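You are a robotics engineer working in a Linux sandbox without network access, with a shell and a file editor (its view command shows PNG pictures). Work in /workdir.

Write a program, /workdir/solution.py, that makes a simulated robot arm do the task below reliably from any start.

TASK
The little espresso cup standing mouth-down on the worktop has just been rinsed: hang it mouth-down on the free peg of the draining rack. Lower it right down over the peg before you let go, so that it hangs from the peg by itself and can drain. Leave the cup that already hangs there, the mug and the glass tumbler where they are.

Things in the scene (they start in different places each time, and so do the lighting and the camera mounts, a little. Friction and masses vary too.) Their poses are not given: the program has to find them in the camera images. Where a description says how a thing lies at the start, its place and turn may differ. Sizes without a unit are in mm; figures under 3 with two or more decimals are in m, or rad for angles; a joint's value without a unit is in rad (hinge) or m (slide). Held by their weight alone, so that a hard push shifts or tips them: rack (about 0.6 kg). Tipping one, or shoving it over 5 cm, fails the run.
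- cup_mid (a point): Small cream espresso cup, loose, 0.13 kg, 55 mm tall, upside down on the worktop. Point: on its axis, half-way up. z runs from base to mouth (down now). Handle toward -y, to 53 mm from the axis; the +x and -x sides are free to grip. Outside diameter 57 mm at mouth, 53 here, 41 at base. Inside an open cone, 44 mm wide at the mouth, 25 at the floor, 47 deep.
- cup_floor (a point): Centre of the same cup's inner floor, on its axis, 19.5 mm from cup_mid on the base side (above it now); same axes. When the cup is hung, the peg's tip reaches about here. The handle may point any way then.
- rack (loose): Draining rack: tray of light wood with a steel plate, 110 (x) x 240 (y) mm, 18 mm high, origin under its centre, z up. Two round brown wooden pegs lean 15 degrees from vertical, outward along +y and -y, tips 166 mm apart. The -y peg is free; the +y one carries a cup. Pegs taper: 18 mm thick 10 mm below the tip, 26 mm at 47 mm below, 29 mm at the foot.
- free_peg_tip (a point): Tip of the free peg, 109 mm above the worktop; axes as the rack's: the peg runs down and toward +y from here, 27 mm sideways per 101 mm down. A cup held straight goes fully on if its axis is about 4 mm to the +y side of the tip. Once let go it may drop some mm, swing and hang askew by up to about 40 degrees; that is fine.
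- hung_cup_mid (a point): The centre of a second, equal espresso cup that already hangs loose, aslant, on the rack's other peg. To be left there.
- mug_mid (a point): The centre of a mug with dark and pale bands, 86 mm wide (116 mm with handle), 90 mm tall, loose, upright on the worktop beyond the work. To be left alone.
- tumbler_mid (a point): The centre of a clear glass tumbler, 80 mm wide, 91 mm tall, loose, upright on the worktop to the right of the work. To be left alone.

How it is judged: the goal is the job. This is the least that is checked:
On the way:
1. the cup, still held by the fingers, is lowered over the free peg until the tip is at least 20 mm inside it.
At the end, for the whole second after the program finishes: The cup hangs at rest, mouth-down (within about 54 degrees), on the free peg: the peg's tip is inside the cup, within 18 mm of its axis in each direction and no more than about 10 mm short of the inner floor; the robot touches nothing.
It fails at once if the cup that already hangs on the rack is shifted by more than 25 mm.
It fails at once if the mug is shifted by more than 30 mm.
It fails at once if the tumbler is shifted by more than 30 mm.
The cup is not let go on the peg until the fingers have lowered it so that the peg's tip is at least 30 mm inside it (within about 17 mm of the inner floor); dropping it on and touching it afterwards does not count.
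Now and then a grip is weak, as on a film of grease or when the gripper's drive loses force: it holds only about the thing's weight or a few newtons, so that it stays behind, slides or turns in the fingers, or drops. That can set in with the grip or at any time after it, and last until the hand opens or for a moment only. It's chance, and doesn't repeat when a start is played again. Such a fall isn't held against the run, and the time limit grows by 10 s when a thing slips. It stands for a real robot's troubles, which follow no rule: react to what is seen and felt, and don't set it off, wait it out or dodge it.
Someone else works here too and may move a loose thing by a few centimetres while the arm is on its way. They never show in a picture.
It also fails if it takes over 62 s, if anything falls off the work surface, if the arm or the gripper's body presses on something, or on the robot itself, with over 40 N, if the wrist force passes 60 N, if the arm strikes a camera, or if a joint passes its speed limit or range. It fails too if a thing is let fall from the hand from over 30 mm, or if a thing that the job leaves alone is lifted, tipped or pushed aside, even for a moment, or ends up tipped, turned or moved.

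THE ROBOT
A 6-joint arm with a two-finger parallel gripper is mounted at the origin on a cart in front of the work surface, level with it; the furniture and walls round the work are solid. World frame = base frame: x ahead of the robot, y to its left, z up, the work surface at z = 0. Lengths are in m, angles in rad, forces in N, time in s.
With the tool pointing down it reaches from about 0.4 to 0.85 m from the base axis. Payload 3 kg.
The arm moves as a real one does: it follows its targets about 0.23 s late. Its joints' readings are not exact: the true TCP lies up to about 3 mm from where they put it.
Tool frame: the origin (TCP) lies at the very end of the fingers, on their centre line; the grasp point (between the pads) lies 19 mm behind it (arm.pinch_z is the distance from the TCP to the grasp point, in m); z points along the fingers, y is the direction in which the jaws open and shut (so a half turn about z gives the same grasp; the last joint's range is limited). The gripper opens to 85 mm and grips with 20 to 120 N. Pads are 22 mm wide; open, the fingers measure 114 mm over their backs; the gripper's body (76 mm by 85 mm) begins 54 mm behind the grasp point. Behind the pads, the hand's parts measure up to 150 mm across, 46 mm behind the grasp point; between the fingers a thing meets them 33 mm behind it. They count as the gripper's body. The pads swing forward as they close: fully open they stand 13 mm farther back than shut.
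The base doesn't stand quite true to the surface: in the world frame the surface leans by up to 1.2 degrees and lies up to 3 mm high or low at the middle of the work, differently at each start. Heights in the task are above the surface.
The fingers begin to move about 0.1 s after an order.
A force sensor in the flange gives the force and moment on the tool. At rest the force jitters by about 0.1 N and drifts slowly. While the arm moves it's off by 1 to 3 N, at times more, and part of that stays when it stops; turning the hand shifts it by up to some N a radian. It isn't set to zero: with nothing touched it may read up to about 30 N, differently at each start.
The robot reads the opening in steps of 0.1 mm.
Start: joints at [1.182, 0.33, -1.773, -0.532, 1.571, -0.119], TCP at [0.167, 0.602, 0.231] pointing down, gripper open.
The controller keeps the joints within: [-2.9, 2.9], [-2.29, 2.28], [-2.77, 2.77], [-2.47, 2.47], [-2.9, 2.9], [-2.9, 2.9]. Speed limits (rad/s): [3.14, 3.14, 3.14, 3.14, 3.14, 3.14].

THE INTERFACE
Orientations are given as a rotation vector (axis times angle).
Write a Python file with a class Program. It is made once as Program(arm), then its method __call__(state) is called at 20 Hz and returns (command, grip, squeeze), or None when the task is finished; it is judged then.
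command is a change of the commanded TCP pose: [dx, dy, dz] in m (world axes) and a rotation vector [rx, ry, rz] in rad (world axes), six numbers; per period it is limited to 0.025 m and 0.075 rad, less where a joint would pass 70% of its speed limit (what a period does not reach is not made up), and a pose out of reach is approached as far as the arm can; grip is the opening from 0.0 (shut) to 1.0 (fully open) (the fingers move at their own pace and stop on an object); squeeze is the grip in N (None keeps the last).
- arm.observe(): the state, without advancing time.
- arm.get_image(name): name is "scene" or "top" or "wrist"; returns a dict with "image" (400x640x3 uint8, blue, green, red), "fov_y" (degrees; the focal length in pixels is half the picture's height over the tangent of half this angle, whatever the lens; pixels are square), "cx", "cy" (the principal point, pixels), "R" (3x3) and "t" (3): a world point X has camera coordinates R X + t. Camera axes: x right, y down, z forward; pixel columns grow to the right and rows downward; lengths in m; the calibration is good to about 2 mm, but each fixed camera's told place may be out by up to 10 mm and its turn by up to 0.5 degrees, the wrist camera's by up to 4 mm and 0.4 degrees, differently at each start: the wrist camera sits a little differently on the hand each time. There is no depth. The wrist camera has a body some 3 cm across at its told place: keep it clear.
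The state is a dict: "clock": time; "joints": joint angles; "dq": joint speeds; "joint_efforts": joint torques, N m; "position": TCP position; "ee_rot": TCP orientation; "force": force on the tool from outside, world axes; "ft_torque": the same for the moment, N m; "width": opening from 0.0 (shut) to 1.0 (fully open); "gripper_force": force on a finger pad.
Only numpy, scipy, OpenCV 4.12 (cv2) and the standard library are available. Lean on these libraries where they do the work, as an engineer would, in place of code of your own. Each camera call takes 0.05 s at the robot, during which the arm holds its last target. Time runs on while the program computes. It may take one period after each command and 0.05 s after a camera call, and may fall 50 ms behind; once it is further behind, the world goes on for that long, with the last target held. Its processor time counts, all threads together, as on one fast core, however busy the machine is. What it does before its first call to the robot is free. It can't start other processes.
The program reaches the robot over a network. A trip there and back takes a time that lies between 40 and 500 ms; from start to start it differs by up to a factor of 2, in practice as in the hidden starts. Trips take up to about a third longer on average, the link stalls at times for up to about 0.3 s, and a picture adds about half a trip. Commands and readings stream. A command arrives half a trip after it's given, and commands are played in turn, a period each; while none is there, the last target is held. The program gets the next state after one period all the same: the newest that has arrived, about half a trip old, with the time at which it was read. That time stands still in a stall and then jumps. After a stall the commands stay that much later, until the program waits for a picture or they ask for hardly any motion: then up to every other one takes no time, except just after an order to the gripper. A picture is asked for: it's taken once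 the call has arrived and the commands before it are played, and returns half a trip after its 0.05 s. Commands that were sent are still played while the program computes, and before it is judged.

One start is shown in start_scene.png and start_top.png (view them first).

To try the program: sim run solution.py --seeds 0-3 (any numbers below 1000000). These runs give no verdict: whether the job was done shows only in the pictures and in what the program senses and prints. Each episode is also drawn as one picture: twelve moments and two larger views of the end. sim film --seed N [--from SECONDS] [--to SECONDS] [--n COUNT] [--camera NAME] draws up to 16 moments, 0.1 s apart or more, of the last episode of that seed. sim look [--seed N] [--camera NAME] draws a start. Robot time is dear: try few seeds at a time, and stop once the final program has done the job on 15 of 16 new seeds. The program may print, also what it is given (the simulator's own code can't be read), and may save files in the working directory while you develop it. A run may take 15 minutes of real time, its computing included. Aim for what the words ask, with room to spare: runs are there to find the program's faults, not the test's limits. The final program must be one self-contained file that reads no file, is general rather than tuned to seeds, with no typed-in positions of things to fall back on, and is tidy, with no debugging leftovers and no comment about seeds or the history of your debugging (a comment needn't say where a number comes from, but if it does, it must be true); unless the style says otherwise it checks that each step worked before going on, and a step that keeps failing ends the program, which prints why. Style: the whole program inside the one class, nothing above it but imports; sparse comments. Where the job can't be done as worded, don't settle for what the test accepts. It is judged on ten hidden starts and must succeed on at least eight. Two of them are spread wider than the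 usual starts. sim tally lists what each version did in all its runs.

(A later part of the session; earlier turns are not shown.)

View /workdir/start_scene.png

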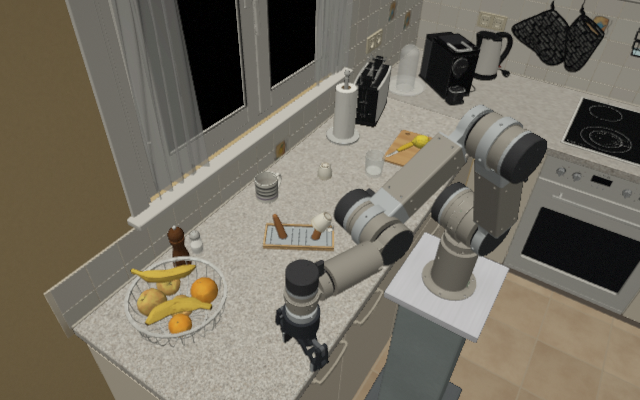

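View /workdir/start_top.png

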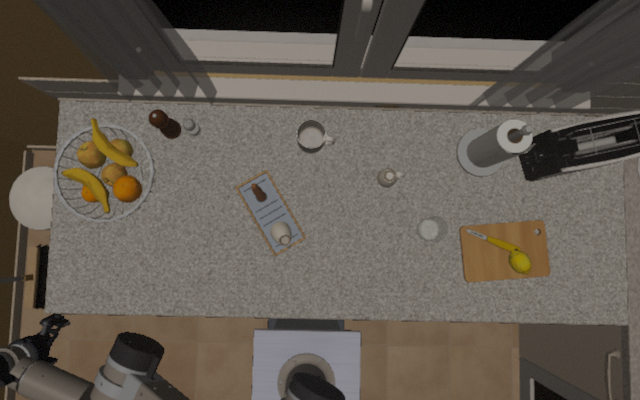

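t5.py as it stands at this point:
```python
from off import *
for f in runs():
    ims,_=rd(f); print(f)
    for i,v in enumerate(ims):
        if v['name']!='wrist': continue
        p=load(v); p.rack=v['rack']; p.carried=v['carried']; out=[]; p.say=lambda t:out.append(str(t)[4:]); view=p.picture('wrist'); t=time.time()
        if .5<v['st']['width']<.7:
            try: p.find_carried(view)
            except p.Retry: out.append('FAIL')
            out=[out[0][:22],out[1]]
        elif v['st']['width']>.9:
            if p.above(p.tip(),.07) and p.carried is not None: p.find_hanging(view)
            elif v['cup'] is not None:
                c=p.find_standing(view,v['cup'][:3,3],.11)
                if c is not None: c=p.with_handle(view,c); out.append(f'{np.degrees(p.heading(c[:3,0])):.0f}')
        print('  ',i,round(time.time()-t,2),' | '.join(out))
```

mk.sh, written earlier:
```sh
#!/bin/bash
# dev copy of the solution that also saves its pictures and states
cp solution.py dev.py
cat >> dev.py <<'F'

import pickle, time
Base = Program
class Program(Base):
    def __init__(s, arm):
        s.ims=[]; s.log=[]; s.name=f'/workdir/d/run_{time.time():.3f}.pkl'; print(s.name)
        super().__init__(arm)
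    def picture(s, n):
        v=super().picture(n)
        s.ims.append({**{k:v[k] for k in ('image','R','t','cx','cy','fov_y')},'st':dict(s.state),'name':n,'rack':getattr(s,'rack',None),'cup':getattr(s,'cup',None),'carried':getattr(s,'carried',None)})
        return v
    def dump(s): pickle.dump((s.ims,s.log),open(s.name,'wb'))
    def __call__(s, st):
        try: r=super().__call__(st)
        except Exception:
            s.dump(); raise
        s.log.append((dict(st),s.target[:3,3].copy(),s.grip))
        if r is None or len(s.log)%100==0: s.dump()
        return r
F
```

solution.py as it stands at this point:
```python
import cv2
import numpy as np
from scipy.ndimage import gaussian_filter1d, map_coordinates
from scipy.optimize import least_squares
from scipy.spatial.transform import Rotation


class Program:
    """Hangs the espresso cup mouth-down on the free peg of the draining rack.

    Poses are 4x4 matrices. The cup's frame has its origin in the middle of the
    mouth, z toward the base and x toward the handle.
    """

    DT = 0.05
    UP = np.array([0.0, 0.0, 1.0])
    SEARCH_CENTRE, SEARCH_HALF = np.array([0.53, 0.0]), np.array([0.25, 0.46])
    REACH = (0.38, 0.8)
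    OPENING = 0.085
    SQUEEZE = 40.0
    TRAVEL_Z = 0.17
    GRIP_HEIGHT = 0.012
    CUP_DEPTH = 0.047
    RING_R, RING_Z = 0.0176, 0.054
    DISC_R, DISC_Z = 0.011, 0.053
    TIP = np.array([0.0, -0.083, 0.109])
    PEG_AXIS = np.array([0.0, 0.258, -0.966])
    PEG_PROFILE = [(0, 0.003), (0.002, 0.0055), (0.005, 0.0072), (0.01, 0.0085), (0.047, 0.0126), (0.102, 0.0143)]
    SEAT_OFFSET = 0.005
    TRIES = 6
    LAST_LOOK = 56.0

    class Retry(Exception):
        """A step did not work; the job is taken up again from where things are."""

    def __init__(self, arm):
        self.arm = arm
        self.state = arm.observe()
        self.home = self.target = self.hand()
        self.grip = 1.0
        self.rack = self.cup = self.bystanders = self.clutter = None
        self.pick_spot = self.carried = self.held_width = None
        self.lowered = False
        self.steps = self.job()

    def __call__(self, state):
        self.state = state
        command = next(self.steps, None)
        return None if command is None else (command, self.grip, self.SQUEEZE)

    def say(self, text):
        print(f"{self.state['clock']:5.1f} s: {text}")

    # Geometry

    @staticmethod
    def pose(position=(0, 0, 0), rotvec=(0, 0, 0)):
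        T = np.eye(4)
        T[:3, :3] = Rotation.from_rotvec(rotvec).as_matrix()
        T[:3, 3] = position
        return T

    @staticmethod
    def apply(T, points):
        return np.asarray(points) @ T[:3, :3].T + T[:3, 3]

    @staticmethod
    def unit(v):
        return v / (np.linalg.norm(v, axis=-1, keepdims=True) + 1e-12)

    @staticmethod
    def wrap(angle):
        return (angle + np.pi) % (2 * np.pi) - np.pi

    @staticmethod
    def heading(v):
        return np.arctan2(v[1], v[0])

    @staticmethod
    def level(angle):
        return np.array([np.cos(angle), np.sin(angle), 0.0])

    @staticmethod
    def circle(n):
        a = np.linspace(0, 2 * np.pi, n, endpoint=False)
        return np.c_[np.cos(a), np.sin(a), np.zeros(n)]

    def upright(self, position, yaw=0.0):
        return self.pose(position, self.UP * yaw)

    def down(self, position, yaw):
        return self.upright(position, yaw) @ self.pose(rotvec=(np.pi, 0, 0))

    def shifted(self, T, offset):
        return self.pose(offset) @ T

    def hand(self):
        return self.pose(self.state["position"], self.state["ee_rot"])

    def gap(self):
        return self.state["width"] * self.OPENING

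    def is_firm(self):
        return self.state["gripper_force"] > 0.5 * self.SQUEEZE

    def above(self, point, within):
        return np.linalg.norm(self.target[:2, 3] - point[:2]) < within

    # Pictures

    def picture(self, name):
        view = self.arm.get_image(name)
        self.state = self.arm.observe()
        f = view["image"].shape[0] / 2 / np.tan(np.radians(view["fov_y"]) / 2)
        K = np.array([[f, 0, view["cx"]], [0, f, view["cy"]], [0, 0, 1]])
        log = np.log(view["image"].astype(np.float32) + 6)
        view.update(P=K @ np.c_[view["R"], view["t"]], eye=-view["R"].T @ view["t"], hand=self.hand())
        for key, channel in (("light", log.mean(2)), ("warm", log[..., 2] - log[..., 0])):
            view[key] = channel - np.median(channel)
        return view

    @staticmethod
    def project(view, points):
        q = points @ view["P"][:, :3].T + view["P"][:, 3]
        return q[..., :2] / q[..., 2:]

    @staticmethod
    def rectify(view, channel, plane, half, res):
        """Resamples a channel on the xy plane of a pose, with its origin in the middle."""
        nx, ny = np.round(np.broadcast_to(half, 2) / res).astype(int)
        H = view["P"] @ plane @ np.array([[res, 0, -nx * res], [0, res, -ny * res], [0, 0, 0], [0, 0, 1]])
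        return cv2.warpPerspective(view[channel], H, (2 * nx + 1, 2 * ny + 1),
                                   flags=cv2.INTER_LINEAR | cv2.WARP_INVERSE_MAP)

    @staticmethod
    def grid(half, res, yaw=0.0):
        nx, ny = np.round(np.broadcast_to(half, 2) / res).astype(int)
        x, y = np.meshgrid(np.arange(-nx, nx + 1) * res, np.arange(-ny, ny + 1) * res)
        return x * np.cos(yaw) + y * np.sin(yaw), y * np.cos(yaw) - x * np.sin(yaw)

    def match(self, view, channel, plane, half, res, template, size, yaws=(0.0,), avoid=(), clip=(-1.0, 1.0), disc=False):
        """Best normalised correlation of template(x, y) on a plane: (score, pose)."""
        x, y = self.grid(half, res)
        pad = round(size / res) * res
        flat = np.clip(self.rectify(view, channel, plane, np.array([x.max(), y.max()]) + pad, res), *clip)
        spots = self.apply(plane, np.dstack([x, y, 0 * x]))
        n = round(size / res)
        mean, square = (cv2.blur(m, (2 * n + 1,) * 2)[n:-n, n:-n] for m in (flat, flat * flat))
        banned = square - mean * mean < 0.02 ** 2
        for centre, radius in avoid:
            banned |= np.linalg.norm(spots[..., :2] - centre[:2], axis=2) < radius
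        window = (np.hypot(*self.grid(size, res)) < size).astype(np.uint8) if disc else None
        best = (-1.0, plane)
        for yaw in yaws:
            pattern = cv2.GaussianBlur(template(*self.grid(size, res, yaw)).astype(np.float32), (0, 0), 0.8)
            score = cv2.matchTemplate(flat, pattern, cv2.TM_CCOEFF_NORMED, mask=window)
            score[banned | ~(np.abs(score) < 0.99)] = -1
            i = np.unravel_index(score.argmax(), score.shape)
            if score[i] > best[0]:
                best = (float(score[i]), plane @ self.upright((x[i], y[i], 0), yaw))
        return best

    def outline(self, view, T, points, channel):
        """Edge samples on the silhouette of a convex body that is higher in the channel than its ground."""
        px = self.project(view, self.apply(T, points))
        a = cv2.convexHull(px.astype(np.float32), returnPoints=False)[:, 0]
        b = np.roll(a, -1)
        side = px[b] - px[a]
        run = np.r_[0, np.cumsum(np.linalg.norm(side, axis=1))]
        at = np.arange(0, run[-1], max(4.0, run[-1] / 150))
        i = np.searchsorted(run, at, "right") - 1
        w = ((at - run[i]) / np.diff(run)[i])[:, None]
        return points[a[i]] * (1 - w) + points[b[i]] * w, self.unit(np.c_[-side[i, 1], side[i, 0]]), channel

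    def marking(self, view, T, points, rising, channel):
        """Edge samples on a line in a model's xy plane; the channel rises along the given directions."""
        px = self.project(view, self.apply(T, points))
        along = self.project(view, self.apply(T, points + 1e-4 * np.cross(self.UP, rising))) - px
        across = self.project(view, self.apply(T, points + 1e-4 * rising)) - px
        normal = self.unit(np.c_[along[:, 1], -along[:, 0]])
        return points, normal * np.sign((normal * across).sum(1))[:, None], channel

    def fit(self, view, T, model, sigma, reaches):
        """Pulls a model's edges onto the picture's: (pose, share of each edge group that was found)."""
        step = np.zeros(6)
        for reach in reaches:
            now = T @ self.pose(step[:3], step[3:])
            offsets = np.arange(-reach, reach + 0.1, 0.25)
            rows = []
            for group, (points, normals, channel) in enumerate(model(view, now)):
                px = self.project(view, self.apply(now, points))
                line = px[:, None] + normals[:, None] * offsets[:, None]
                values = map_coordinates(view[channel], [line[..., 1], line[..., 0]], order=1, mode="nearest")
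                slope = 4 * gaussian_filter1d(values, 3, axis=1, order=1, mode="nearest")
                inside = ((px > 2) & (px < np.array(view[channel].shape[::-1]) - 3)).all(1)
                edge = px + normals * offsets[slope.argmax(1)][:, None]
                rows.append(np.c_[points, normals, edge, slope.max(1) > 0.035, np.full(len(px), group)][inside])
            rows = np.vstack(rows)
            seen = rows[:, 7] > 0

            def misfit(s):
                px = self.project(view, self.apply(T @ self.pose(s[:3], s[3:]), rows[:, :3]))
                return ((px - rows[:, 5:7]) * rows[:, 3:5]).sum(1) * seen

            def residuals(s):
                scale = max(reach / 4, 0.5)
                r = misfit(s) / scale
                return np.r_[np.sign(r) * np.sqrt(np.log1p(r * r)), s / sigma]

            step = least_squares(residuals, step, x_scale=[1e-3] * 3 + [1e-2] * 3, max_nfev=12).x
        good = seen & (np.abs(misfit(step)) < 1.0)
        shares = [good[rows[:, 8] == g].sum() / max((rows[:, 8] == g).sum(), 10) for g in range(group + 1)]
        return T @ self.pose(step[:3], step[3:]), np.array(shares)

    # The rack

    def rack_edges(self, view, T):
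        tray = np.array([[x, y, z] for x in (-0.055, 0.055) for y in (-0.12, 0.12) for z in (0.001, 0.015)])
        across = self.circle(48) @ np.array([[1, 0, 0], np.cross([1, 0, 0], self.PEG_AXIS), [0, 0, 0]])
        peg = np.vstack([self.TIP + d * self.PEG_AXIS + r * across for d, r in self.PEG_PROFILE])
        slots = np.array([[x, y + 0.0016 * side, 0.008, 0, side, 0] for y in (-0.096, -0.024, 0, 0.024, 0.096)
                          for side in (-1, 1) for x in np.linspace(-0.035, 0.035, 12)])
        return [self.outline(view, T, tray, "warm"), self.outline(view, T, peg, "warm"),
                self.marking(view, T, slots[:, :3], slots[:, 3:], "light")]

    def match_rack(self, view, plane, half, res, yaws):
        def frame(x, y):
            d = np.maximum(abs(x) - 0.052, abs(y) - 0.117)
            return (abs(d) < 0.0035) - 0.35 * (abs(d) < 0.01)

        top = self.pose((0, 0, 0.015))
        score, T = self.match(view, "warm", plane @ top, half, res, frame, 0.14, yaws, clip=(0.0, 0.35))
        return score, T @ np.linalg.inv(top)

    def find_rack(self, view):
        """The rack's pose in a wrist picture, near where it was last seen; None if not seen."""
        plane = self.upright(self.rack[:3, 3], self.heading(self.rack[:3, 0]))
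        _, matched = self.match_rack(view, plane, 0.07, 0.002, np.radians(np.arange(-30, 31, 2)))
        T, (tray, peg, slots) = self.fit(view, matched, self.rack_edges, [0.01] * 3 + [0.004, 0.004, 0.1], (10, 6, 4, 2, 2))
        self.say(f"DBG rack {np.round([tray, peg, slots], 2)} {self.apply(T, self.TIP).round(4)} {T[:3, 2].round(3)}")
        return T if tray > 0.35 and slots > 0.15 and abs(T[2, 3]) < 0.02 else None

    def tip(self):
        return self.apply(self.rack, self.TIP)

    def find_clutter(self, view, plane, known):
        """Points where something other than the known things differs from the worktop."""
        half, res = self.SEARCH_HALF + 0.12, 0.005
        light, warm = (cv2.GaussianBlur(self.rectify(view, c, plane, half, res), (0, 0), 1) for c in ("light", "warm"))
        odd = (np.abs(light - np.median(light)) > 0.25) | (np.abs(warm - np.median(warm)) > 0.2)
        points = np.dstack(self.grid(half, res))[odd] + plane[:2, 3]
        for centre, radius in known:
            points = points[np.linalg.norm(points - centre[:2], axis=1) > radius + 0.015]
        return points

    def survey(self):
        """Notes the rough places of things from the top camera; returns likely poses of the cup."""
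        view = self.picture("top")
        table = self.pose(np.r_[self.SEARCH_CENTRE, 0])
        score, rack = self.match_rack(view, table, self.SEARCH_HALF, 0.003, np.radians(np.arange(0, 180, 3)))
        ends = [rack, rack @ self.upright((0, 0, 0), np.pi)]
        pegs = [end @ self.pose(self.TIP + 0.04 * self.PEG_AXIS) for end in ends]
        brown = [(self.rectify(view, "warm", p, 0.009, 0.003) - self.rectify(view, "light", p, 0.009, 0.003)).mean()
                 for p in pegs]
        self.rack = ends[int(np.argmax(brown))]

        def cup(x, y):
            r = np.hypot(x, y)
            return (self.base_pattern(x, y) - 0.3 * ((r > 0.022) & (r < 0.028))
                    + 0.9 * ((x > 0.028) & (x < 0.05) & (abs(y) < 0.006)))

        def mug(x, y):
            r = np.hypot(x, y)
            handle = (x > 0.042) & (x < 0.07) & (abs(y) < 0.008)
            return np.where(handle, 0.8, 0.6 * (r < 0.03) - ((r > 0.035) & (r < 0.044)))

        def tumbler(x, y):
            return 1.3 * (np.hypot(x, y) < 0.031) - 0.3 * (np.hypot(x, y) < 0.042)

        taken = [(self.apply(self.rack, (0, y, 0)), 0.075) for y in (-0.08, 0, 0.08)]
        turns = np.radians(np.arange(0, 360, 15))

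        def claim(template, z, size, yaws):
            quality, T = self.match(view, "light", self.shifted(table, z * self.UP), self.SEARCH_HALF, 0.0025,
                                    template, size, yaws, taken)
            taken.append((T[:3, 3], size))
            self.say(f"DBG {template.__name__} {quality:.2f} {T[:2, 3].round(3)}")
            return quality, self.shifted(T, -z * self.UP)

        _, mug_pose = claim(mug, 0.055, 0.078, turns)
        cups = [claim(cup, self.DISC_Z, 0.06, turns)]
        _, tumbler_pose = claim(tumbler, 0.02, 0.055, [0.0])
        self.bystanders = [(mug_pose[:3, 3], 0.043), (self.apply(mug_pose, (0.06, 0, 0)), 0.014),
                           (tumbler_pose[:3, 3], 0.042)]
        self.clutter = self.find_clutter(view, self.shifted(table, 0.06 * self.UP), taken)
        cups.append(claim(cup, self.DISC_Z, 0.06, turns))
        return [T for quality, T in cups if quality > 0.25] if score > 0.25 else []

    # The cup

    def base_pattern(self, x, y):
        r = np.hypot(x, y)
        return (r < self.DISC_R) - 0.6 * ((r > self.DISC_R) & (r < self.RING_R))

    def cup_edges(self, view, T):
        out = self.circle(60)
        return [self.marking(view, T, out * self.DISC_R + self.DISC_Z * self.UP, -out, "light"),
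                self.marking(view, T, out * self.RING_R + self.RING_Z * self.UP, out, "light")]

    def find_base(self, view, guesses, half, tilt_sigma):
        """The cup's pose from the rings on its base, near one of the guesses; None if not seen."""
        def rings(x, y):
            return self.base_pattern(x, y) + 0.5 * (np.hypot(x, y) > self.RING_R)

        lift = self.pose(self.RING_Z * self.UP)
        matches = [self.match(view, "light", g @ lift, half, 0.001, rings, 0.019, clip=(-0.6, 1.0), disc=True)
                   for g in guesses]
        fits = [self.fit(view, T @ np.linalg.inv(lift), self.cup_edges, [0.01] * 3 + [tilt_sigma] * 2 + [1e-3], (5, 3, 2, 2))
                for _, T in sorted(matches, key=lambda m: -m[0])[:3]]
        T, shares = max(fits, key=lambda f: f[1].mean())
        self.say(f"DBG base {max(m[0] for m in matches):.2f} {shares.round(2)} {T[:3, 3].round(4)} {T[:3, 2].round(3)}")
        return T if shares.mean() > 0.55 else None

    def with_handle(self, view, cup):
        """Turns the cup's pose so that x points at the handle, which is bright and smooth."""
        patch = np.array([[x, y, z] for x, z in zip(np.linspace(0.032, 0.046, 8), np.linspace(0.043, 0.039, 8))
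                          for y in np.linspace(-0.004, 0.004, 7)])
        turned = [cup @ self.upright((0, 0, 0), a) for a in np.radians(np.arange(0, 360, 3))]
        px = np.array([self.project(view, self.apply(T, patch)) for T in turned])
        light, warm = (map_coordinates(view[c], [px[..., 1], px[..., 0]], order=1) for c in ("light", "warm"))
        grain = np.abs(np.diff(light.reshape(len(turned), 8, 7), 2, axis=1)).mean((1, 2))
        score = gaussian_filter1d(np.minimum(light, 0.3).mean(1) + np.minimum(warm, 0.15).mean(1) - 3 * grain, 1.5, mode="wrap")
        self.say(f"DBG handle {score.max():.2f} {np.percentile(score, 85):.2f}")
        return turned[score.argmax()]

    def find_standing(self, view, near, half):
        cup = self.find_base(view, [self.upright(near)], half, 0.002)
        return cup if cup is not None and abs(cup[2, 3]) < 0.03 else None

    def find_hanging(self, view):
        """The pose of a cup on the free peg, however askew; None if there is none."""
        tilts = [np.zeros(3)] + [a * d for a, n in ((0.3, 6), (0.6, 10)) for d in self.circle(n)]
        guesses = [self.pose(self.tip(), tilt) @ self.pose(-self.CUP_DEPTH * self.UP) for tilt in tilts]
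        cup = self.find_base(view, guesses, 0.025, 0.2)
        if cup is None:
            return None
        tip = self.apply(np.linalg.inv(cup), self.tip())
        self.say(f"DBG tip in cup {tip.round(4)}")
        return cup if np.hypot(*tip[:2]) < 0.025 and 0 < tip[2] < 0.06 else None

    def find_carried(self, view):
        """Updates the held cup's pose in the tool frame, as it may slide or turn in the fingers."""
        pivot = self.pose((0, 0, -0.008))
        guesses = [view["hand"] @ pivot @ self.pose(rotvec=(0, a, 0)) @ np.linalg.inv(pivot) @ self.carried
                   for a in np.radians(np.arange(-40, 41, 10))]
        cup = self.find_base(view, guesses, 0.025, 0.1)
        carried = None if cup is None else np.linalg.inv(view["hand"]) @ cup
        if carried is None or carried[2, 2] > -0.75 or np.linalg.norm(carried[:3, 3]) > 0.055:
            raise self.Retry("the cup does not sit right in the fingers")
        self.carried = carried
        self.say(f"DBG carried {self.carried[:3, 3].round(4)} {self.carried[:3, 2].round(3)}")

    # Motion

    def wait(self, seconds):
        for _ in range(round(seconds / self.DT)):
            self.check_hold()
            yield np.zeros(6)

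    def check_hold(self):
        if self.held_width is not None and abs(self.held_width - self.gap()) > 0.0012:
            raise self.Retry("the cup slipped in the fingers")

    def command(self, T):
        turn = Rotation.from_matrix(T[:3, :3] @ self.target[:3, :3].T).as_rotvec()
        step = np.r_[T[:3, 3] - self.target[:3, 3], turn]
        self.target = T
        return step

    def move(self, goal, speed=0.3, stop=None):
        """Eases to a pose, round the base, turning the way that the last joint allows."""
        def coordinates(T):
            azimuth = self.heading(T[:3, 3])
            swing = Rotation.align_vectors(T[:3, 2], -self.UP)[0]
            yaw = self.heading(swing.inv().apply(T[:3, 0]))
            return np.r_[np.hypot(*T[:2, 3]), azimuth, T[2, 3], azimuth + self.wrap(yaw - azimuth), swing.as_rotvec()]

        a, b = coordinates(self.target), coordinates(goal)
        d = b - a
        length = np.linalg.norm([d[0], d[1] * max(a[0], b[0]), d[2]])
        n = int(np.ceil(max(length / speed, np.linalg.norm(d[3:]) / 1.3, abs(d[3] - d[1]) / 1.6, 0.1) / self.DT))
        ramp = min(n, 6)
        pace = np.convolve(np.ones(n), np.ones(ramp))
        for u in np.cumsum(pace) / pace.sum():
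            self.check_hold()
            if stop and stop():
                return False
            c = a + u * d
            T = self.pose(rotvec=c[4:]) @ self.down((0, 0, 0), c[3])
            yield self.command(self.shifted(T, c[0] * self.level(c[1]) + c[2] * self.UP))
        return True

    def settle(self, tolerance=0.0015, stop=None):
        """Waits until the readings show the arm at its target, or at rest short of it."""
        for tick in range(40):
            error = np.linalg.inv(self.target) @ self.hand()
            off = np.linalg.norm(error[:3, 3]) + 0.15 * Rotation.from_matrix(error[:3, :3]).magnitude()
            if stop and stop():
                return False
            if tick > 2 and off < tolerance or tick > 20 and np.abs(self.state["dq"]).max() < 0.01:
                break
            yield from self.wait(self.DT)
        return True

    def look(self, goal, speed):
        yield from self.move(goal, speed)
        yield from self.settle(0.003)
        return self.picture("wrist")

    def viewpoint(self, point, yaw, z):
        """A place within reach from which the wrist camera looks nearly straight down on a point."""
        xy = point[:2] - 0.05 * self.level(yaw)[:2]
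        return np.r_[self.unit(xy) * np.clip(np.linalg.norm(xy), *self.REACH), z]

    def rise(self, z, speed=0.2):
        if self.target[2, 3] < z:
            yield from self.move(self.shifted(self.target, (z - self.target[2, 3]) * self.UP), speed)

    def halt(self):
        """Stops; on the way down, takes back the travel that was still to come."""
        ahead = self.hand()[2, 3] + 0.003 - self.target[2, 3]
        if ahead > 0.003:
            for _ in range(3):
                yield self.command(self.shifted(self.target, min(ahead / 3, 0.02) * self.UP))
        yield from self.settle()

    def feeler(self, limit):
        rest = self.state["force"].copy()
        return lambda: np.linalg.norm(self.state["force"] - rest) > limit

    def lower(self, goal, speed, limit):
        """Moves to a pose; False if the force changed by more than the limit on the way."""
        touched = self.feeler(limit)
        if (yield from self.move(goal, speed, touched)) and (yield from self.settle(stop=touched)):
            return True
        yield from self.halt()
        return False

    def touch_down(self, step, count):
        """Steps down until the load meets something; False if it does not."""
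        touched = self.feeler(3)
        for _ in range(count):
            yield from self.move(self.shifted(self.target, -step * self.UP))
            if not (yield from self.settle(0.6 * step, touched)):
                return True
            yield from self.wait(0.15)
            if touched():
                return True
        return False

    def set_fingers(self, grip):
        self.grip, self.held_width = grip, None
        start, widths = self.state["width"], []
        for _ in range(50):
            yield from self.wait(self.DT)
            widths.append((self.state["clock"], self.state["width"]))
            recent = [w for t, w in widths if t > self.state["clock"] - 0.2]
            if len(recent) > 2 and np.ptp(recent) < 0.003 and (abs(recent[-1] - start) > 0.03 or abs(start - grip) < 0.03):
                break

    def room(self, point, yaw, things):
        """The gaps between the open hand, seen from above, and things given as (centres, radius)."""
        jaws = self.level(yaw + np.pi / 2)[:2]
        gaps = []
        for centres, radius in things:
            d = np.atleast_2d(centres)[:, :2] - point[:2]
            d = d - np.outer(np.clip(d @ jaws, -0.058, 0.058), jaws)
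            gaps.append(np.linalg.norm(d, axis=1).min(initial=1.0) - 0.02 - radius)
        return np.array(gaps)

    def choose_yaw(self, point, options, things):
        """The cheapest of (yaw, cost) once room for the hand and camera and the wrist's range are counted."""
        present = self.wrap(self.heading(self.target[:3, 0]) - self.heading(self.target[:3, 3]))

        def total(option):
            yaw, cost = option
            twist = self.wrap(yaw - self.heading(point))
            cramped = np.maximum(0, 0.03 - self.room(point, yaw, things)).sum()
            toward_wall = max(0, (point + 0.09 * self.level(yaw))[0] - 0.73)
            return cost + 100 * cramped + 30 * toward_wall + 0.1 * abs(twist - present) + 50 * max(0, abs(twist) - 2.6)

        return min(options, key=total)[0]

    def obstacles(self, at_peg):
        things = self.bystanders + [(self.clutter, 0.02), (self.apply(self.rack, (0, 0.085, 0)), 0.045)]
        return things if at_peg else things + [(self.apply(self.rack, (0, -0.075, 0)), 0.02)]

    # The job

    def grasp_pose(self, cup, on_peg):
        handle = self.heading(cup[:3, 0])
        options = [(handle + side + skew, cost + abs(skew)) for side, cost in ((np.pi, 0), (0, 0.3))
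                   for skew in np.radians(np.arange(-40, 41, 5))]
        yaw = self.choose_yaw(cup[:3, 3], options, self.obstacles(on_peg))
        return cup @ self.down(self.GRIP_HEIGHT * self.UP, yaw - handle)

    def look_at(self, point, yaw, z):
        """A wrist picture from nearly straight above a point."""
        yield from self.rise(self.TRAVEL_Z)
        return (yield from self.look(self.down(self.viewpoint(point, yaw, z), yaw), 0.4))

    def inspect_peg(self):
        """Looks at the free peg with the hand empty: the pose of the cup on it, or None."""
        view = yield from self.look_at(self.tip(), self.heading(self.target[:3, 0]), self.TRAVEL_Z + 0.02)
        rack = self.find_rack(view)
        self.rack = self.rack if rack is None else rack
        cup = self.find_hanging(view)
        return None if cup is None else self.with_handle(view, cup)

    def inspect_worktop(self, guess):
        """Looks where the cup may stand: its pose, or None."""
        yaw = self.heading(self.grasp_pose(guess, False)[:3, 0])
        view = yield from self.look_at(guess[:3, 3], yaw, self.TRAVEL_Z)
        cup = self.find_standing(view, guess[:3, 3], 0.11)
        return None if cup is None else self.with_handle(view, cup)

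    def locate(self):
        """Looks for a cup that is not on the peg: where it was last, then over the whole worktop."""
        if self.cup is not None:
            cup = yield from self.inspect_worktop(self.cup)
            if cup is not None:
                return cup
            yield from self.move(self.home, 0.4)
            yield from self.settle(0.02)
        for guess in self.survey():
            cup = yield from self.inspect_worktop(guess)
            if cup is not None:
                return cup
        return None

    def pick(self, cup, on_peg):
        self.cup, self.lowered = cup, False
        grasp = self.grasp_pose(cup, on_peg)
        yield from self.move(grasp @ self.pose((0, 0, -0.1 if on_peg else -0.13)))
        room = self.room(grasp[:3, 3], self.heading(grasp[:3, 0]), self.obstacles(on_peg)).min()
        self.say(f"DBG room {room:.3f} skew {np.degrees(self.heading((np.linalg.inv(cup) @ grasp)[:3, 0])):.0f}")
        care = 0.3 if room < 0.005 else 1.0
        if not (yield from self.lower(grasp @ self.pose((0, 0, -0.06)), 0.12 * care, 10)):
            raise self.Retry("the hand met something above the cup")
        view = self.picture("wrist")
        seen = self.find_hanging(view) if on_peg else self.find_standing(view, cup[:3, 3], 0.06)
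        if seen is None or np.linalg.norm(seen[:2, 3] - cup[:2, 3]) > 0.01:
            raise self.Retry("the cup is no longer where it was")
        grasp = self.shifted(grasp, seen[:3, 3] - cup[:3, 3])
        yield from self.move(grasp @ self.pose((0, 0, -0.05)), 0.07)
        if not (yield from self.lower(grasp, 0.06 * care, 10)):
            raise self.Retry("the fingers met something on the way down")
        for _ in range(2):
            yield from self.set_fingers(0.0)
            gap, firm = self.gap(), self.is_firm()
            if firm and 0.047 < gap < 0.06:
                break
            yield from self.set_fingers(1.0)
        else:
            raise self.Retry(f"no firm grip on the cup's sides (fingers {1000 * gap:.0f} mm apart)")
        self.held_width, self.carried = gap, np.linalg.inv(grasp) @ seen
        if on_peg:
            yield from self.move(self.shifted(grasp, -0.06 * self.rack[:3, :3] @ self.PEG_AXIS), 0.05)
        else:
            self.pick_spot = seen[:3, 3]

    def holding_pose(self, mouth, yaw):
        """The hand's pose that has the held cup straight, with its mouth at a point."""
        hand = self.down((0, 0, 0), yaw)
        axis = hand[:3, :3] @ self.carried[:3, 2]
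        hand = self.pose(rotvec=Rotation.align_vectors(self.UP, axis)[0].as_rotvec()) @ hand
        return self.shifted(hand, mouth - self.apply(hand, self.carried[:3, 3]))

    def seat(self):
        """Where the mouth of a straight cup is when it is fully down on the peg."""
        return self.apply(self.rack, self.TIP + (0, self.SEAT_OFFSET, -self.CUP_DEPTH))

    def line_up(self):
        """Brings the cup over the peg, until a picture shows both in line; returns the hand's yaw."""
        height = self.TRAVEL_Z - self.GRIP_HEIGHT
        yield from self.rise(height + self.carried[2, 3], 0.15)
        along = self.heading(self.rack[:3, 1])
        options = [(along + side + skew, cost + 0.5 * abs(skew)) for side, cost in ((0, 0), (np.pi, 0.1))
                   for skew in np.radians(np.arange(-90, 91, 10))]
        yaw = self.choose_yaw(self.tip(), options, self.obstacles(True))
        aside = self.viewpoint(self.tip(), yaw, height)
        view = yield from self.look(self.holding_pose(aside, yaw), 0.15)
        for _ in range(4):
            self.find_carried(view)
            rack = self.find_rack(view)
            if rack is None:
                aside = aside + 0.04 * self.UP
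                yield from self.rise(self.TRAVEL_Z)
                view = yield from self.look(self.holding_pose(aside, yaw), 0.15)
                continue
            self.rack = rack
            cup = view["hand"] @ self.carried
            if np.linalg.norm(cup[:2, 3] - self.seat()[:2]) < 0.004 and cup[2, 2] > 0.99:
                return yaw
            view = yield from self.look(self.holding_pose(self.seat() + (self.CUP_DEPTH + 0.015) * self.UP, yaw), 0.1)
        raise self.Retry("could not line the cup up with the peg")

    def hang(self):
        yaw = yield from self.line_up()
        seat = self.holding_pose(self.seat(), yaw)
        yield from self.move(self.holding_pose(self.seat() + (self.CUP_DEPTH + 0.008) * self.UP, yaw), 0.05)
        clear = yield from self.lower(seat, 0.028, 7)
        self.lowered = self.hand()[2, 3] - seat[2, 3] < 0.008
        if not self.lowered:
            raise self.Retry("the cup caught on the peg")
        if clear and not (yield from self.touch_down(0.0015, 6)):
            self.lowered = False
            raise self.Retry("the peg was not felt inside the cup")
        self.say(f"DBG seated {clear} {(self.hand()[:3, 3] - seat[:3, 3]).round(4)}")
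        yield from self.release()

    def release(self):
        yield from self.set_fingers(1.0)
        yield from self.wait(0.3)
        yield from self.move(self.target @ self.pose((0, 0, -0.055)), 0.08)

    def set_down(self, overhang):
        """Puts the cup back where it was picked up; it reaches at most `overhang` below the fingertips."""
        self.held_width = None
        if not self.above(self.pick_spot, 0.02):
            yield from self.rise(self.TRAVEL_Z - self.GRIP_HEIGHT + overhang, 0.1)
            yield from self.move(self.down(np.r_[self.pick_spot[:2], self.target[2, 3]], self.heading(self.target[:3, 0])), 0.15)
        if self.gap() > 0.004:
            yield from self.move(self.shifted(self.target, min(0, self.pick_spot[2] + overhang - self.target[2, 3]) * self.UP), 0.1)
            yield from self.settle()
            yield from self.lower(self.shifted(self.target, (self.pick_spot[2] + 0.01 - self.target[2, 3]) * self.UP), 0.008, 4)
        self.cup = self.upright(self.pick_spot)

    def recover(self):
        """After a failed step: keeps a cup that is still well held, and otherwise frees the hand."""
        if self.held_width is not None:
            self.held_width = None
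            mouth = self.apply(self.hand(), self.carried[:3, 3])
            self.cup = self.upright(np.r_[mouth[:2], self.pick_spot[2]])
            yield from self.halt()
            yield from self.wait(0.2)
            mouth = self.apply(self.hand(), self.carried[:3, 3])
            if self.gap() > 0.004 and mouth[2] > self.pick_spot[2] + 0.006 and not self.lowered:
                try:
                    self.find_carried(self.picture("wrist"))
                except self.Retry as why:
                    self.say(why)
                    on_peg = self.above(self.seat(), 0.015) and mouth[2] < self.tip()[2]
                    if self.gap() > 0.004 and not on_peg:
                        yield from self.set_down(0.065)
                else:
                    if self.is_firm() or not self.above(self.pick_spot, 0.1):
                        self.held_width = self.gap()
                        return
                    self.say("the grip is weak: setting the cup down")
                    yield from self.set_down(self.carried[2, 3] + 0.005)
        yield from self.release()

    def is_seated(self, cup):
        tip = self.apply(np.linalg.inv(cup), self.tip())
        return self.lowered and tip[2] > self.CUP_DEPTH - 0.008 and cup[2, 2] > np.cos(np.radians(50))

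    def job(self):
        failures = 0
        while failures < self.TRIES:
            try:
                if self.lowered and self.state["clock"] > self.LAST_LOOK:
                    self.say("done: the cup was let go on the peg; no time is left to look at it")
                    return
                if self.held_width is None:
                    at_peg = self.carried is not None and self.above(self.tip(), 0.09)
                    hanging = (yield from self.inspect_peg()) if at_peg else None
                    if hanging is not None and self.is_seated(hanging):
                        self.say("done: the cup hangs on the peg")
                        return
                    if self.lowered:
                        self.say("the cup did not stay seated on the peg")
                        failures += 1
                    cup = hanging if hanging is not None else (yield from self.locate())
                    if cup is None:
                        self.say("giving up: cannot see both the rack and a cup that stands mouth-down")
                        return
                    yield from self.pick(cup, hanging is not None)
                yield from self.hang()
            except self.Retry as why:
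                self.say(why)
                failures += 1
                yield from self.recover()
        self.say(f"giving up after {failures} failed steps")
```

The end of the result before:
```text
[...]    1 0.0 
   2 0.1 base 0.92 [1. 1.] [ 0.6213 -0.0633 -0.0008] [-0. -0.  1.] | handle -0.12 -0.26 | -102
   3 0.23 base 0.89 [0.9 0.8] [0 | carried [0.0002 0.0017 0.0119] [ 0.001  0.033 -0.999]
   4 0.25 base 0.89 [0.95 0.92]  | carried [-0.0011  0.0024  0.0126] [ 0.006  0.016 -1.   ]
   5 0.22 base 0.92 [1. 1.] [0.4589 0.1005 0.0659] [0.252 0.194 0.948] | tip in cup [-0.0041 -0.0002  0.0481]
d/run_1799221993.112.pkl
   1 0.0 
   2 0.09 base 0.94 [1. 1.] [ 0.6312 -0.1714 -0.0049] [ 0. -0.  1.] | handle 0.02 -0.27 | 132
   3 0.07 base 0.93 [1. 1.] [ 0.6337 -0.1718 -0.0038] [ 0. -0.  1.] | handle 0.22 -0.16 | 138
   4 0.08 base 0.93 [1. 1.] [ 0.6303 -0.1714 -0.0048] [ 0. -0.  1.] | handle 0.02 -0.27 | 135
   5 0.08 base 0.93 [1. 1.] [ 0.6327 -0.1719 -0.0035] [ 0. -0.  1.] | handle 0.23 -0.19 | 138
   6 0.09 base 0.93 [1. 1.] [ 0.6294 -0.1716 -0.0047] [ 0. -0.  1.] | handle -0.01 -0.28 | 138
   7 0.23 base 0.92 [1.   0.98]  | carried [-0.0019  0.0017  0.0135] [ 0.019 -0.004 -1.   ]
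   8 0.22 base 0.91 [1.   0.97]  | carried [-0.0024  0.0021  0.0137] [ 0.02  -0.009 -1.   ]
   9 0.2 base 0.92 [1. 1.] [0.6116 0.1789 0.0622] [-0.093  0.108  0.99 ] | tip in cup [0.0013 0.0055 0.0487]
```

```bash
cd /workdir; python3 - <<'E'
s=open('solution.py').read()
def rep(a,b):
    global s
    assert s.count(a)==1,a
    s=s.replace(a,b)
rep('''        fits = [self.fit(view, T @ np.linalg.inv(lift), self.cup_edges, [0.01] * 3 + [tilt_sigma] * 2 + [1e-3], (5, 3, 2, 2))
                for _, T in sorted(matches, key=lambda m: -m[0])[:3]]
        T, shares = max(fits, key=lambda f: f[1].mean())
''','''        best = sorted(matches, key=lambda m: -m[0])[:3]
        T, shares = max((self.fit_base(view, T @ np.linalg.inv(lift), tilt_sigma) for _, T in best), key=lambda f: f[1].mean())
''')
rep('''    def find_base(''','''    def fit_base(self, view, T, tilt_sigma):
        return self.fit(view, T, self.cup_edges, [0.01] * 3 + [tilt_sigma] * 2 + [1e-3], (5, 3, 2, 2))

    def wall_roughness(self, view, T):
        """Mean picture gradient where a cup at this pose would show its smooth wall."""
        wall = np.vstack([self.circle(36) * r + z * self.UP for r, z in ((0.027, 0.002), (0.025, 0.027), (0.019, 0.05))])
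        mask = np.zeros(view["light"].shape, np.uint8)
        for points, value in ((wall, 1), (self.circle(36) * 0.022 + 0.052 * self.UP, 0)):
            px = self.project(view, self.apply(T, points)).round().astype(np.int32)
            cv2.fillConvexPoly(mask, cv2.convexHull(px), value)
        return cv2.mean(sum(np.hypot(*np.gradient(view[c])) for c in ("light", "warm")), mask)[0]

    def find_base(''')
rep('''            return None
        tip = self.apply(np.linalg.inv(cup), self.tip())
''','''            return None
        # A circle looks the same when its axis is mirrored about the line of sight.
        base = self.apply(cup, self.RING_Z * self.UP)
        mirror = self.pose(base, np.pi * self.unit(view["eye"] - base)) @ self.pose(-base)
        twin, _ = self.fit_base(view, mirror @ cup, 0.2)
        self.say(f"DBG twin {twin[:3, 2].round(2)} {self.wall_roughness(view, cup):.3f} {self.wall_roughness(view, twin):.3f}")
        cup = min((cup, twin), key=lambda T: self.wall_roughness(view, T))
        tip = self.apply(np.linalg.inv(cup), self.tip())
''')
rep('''        if seen is None or np.linalg.norm(seen[:2, 3] - cup[:2, 3]) > 0.01:
''','''        if seen is None or np.linalg.norm(self.apply(seen - cup, self.RING_Z * self.UP)) > 0.01:
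''')
rep("self.shifted(grasp, seen[:3, 3] - cup[:3, 3])","self.shifted(grasp, self.apply(seen - cup, 0.02 * self.UP))")
open('solution.py','w').write(s)
E
python3 t5.py | grep twin | cut -c12-; ./mk.sh; echo "6.6,8.0" > when.txt; sim run drop.py --seeds 38,32 | grep -v 'DBG \(mug\|tumb\|cup\)'
```

```text
ase 0.91 [1.   0.98] [0.4995 0.2371 0.062 ] [0.005 0.087 0.996] | twin [ 0.   -0.96  0.29] 0.020 0.160 | tip in cup [0.0008 0.0043 0.0499]
ase 0.92 [1. 1.] [0.4982 0.2802 0.0801] [ 0.021 -0.754  0.656] | twin [-0.01  0.07  1.  ] 0.065 0.023 | tip in cup [-0.0012 -0.0054  0.0497]
ase 0.86 [1.  0.9] [0.5747 0.1588 0.0623] [ 0.031 -0.031  0.999] | twin [-0.23  0.94  0.25] 0.023 0.160 | tip in cup [-0.0016  0.0054  0.0489]
se 0.91 [1.   0.97] [0.5746 0.1584 0.0624] [ 0.028 -0.018  0.999] | twin [-0.19  0.73  0.65] 0.025 0.090 | tip in cup [-0.0014  0.0052  0.0488]
ase 0.92 [1. 1.] [ 0.6264 -0.0115  0.0617] [-0.074 -0.009  0.997] | twin [ 0.62 -0.75  0.23] 0.024 0.227 | tip in cup [ 0.0022 -0.005   0.0492]
ase 0.93 [1. 1.] [ 0.6266 -0.013   0.062 ] [-0.074  0.006  0.997] | twin [ 0.47 -0.57  0.67] 0.029 0.095 | tip in cup [ 0.002  -0.0043  0.0487]
ase 0.89 [1.  0.9] [0.5751 0.0525 0.066 ] [-0.08   0.001  0.997] | twin [0.78 0.55 0.3 ] 0.022 0.155 | tip in cup [-0.0043 -0.0033  0.0494]
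ase 0.91 [1. 1.] [0.5746 0.0535 0.0663] [-0.07  -0.015  0.997] | twin [0.62 0.45 0.65] 0.027 0.068 | tip in cup [-0.0042 -0.0036  0.0491]
ase 0.81 [1.   0.78] [0.6617 0.2366 0.0585] [0.041 0.036 0.999] | twin [ 0.16 -0.92  0.37] 0.021 0.102 | tip in cup [-0.001   0.0052  0.0498]
ase 0.91 [1. 1.] [0.6624 0.2358 0.0585] [0.022 0.034 0.999] | twin [ 0.13 -0.73  0.68] 0.027 0.063 | tip in cup [-0.0007  0.0061  0.0498]
ase 0.81 [1.  0.8] [0.4741 0.1543 0.0611] [-0.076  0.028  0.997] | twin [0.97 0.04 0.24] 0.025 0.219 | tip in cup [-0.0051 -0.0005  0.0498]
ase 0.89 [1. 1.] [0.4745 0.1547 0.0614] [-0.076  0.008  0.997] | twin [0.78 0.05 0.62] 0.032 0.075 | tip in cup [-0.0055  0.      0.0495]
base 0.89 [0.98 0.95] [0.4855 0.2606 0.0673] [-0.082  0.065  0.994] | twin [ 0.92 -0.3   0.26] 0.024 0.203 | tip in cup [-0.0047  0.0009  0.0497]
base 0.89 [1. 1.] [0.4854 0.2617 0.0673] [-0.079  0.025  0.997] | twin [ 0.73 -0.21  0.65] 0.030 0.070 | tip in cup [-0.0048  0.0017  0.0496]
ase 0.89 [1.   0.88] [0.6341 0.1691 0.0608] [ 0.11  -0.061  0.992] | twin [ 0.91 -0.19  0.36] 0.042 0.236 | tip in cup [ 0.0045 -0.0005  0.0501]
ase 0.93 [1. 1.] [0.6092 0.1683 0.071 ] [ 0.588 -0.066  0.806] | twin [ 0.13 -0.11  0.99] 0.093 0.070 | tip in cup [-0.0044 -0.0005  0.0496]
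ase 0.92 [1. 1.] [0.4589 0.1005 0.0659] [0.252 0.194 0.948] | twin [-0.02 -0.09  1.  ] 0.084 0.035 | tip in cup [0.0051 0.0012 0.0498]
ase 0.92 [1. 1.] [0.6116 0.1789 0.0622] [-0.093  0.108  0.99 ] | twin [ 0.09 -0.35  0.93] 0.038 0.097 | tip in cup [0.0013 0.0055 0.0487]
seed 38: stopped at 62.00 s: out of time (62.0 s, 2.5 s of it while the program computed)
  peaks (forces smoothed over 0.04 s; joint_speed as a share of its limit): {'wrist_N': 9.29, 'joint_speed': 0.44}; upsets: ['cup was moved 34 mm at 2.6 s']
  printed:
    /workdir/d/run_1799222352.471.pkl
      4.0 s: DBG base 0.92 [1. 1.] [ 0.4078 -0.1663  0.0018] [0. 0. 1.]
      4.0 s: DBG handle 0.11 -0.19
      4.3 s: DBG room 0.125 skew 175
      6.1 s: DBG base 0.92 [1. 1.] [ 0.4085 -0.1668  0.0012] [-0.  0.  1.]
     13.7 s: DBG base 0.89 [0.97 0.85] [0.6714 0.0314 0.1569] [-0.015  0.012  1.   ]
     13.7 s: DBG carried [-0.0024  0.0023  0.0137] [ 0.019 -0.007 -1.   ]
     13.7 s: DBG rack [1.   0.96 0.89] [0.6373 0.0671 0.1118] [-0.006  0.012  1.   ]
     15.3 s: DBG base 0.85 [0.98 0.77] [0.636  0.0705 0.1272] [-0.008  0.001  1.   ]
     15.3 s: DBG carried [-0.0032  0.003   0.0139] [ 0.025 -0.013 -1.   ]
     15.3 s: DBG rack [0.82 0.41 0.85] [0.638  0.0666 0.1111] [-0.002  0.008  1.   ]
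    TEST DROP 7.6 16.475 [0.631 0.072 0.127] [0.638 0.067 0.111]
     16.8 s: the cup slipped in the fingers
     18.1 s: DBG base 0.65 [0.78 0.03] [0.6401 0.0588 0.0979] [ 0.324 -0.388  0.863]
     18.1 s: the cup does not sit right in the fingers
     21.4 s: DBG rack [0.93 0.02 0.72] [0.6378 0.066  0.1115] [-0.001  0.003  1.   ]
     21.4 s: DBG base 0.91 [1. 1.] [0.6312 0.0766 0.0638] [ 0.072 -0.15   0.986]
     21.4 s: DBG twin [-0.25  0.32  0.91] 0.028 0.086
     21.4 s: DBG tip in cup [ 0.0031 -0.0033  0.049 ]
     21.4 s: DBG handle -0.03 -0.21
     22.1 s: DBG room 0.061 skew 180
     23.5 s: DBG base 0.88 [1. 1.] [0.6323 0.0751 0.0627] [ 0.061 -0.126  0.99 ]
     23.5 s: DBG twin [-0.48  0.48  0.73] 0.025 0.082
     23.5 s: DBG tip in cup [ 0.0025 -0.0029  0.0497]
     29.3 s: DBG base 0.89 [1.   0.97] [0.6688 0.0259 0.1576] [-0.047 -0.027  0.999]
     29.3 s: DBG carried [-0.0016  0.0034  0.013 ] [ 0.032 -0.049 -0.998]
     29.3 s: DBG rack [0.97 0.94 0.92] [0.6373 0.067  0.1117] [-0.006  0.012  1.   ]
     31.0 s: DBG base 0.87 [1.   0.87] [0.6355 0.0704 0.1272] [-0.003 -0.002  1.   ]
     31.0 s: DBG carried [-0.0021  0.0037  0.013 ] [ 0.033 -0.053 -0.998]
     31.0 s: DBG rack [0.81 0.42 0.8 ] [0.6378 0.0667 0.1112] [-0.004  0.008  1.   ]
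     35.3 s: DBG seated True [ 0.0002  0.0002 -0.0018]
     38.8 s: DBG rack [0.93 0.02 0.74] [0.6376 0.0661 0.1115] [-0.002  0.003  1.   ]
     38.8 s: DBG base 0.91 [0.92 0.75] [0.6525 0.0715 0.0764] [-0.354 -0.018  0.935]
     38.8 s: DBG twin [0.19 0.21 0.96] 0.109 0.080
     38.8 s: DBG tip in cup [-0.0068  0.0013  0.0376]
     38.8 s: DBG handle -0.11 -0.30
     38.8 s: the cup did not stay seated on the peg
     41.2 s: DBG room 0.052 skew 180
     43.1 s: DBG base 0.91 [1. 1.] [0.6258 0.075  0.0637] [ 0.066 -0.083  0.994]
     43.1 s: DBG twin [0.9  0.11 0.42] 0.035 0.067
     43.1 s: DBG tip in cup [ 0.0086 -0.0049  0.0491]
     43.1 s: the cup is no longer where it was
     46.0 s: DBG rack [0.88 0.09 0.72] [0.6324 0.066  0.1112] [-0.005  0.011  1.   ]
     46.0 s: DBG base 0.93 [1. 1.] [0.614  0.0703 0.065 ] [ 0.297 -0.005  0.955]
     46.0 s: DBG twin [ 0.05 -0.08  1.  ] 0.146 0.062
     46.0 s: DBG tip in cup [-0.0031  0.0042  0.0488]
     46.0 s: DBG handle 0.15 -0.30
     48.5 s: DBG room 0.062 skew 180
     50.0 s: DBG base 0.89 [1. 1.] [0.6326 0.0749 0.0628] [ 0.045 -0.085  0.995]
     50.0 s: DBG twin [-0.51  0.56  0.65] 0.025 0.109
     50.0 s: DBG tip in cup [-0.0024 -0.0047  0.0489]
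     56.1 s: DBG base 0.90 [0.98 0.97] [0.6637 0.0252 0.1573] [-0.053 -0.019  0.998]
     56.1 s: DBG carried [-0.0017  0.0037  0.0133] [ 0.013 -0.064 -0.998]
     56.1 s: DBG rack [0.99 0.94 0.9 ] [0.6372 0.0671 0.1117] [-0.007  0.013  1.   ]
     57.8 s: DBG base 0.86 [1.   0.72] [0.6351 0.0706 0.1277] [ 0.002 -0.003  1.   ]
     57.8 s: DBG carried [-0.002   0.0037  0.013 ] [ 0.011 -0.063 -0.998]
     57.8 s: DBG rack [0.49 0.   0.36] [0.6777 0.0063 0.1113] [-0.003  0.004  1.   ]
     59.5 s: DBG base 0.89 [0.97 0.88] [0.6741 0.0111 0.1267] [0.008 0.001 1.   ]
     59.5 s: DBG carried [-0.0012  0.0032  0.0133] [ 0.008 -0.056 -0.998]
     59.5 s: DBG rack [1.   1.   0.98] [0.6374 0.0673 0.1119] [-0.006  0.013  1.   ]
     61.3 s: DBG base 0.86 [0.97 0.75] [0.6359 0.0707 0.1275] [-0.009 -0.008  1.   ]
     61.3 s: DBG carried [-0.0018  0.0039  0.0131] [ 0.008 -0.068 -0.998]
     61.3 s: DBG rack [0.82 0.4  0.88] [0.6378 0.0669 0.1114] [-0.004  0.01   1.   ]
seed 32: ran (53.53 s, 1.87 s of it while the program computed)
  peaks (forces smoothed over 0.04 s; joint_speed as a share of its limit): {'wrist_N': 14.4, 'joint_speed': 0.35}
  printed:
    /workdir/d/run_1799222352.555.pkl
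      4.4 s: DBG base 0.91 [1. 1.] [ 0.4542 -0.2629  0.0019] [ 0. -0.  1.]
      4.4 s: DBG handle 0.12 -0.24
      4.6 s: DBG room 0.013 skew 140
      6.4 s: DBG base 0.91 [1. 1.] [ 0.4552 -0.2637  0.0007] [ 0. -0.  1.]
     14.7 s: DBG base 0.86 [0.98 0.68] [0.3715 0.1276 0.158 ] [0.02  0.011 1.   ]
     14.7 s: DBG carried [-0.002   0.0004  0.0128] [ 0.025 -0.    -1.   ]
     14.7 s: DBG rack [1.   1.   0.89] [0.4138 0.1328 0.1121] [-0.007  0.001  1.   ]
     16.5 s: DBG base 0.90 [0.87 0.88] [0.4178 0.1362 0.1272] [-0.014 -0.003  1.   ]
     16.5 s: DBG carried [-0.0021  0.0005  0.0131] [ 0.011 -0.005 -1.   ]
     16.5 s: DBG rack [0.81 0.39 0.84] [0.4143 0.1329 0.1121] [-0.003  0.     1.   ]
    TEST DROP 7.4 16.7417 [0.419 0.137 0.14 ] [0.414 0.133 0.112]
     17.1 s: the cup slipped in the fingers
     21.5 s: DBG rack [0.91 0.17 0.71] [0.4143 0.1327 0.1122] [0. 0. 1.]
     21.5 s: DBG base 0.90 [1. 1.] [0.41   0.1152 0.067 ] [0.169 0.345 0.923]
     21.5 s: DBG twin [-0.01 -0.15  0.99] 0.117 0.036
     21.5 s: DBG tip in cup [0.0046 0.0014 0.0492]
     21.5 s: DBG handle 0.05 -0.26
     22.3 s: DBG room 0.075 skew 180
     23.9 s: DBG base 0.86 [1. 1.] [0.4191 0.141  0.0633] [-0.    -0.144  0.99 ]
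     23.9 s: DBG twin [0.33 0.62 0.71] 0.030 0.069
     23.9 s: DBG tip in cup [-0.0047 -0.0013  0.0496]
     30.3 s: DBG base 0.86 [0.98 0.83] [0.3705 0.1071 0.1574] [-0.003  0.023  1.   ]
     30.3 s: DBG carried [-0.0012  0.0016  0.0133] [ 0.02  -0.014 -1.   ]
     30.3 s: DBG rack [0.99 1.   0.92] [0.4138 0.1328 0.1121] [-0.006  0.001  1.   ]
     32.1 s: DBG base 0.90 [1.  0.9] [0.4181 0.1355 0.1275] [-0.008 -0.006  1.   ]
     32.1 s: DBG carried [-0.0011  0.0013  0.0133] [ 0.01  -0.012 -1.   ]
     32.1 s: DBG rack [0.51 0.   0.36] [0.3511 0.0984 0.1116] [-0.003 -0.003  1.   ]
     33.9 s: DBG base 0.89 [0.98 0.92] [0.356  0.1013 0.1273] [0.005 0.002 1.   ]
     33.9 s: DBG carried [-0.0009  0.0013  0.0134] [ 0.017 -0.012 -1.   ]
     33.9 s: DBG rack [1.   0.98 0.9 ] [0.414  0.1327 0.1118] [-0.007  0.001  1.   ]
     35.7 s: DBG base 0.90 [0.93 0.92] [0.4183 0.1344 0.1276] [-0.     0.004  1.   ]
     35.7 s: DBG carried [-0.0019  0.0014  0.0137] [ 0.021 -0.013 -1.   ]
     35.7 s: DBG rack [0.49 0.   0.32] [0.351  0.0983 0.1118] [-0.003 -0.003  1.   ]
     37.7 s: could not line the cup up with the peg
     39.0 s: DBG base 0.88 [0.97 0.97] [0.356  0.1016 0.1312] [-0.006 -0.007  1.   ]
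     39.0 s: DBG carried [-0.0012  0.0012  0.0135] [ 0.014 -0.01  -1.   ]
     40.5 s: DBG base 0.86 [0.98 0.83] [0.3691 0.0899 0.159 ] [0.002 0.003 1.   ]
     40.5 s: DBG carried [-0.0014  0.0011  0.0133] [ 0.019 -0.011 -1.   ]
     40.5 s: DBG rack [1.  1.  0.9] [0.4138 0.1328 0.1119] [-0.006  0.001  1.   ]
     42.5 s: DBG base 0.89 [1.   0.88] [0.4183 0.1342 0.1273] [-0.001  0.006  1.   ]
     42.5 s: DBG carried [-0.0018  0.0017  0.0135] [ 0.021 -0.015 -1.   ]
     42.5 s: DBG rack [0.82 0.43 0.82] [0.4143 0.133  0.1121] [-0.004  0.001  1.   ]
     48.2 s: DBG seated True [-0.      0.     -0.0027]
     52.0 s: DBG rack [0.92 0.15 0.72] [0.4143 0.1328 0.1123] [-0.     0.001  1.   ]
     52.0 s: DBG base 0.92 [1. 1.] [0.4219 0.1377 0.0635] [-0.053 -0.038  0.998]
     52.0 s: DBG twin [0.22 0.22 0.95] 0.042 0.112
     52.0 s: DBG tip in cup [-0.005  -0.003   0.0493]
     52.0 s: DBG handle 0.11 -0.17
     52.0 s: done: the cup hangs on the peg
seed 32 drawn, picture: /workdir/pics/film_20_32.png
seed 38 drawn, picture: /workdir/pics/film_20_38.png
2 run
```

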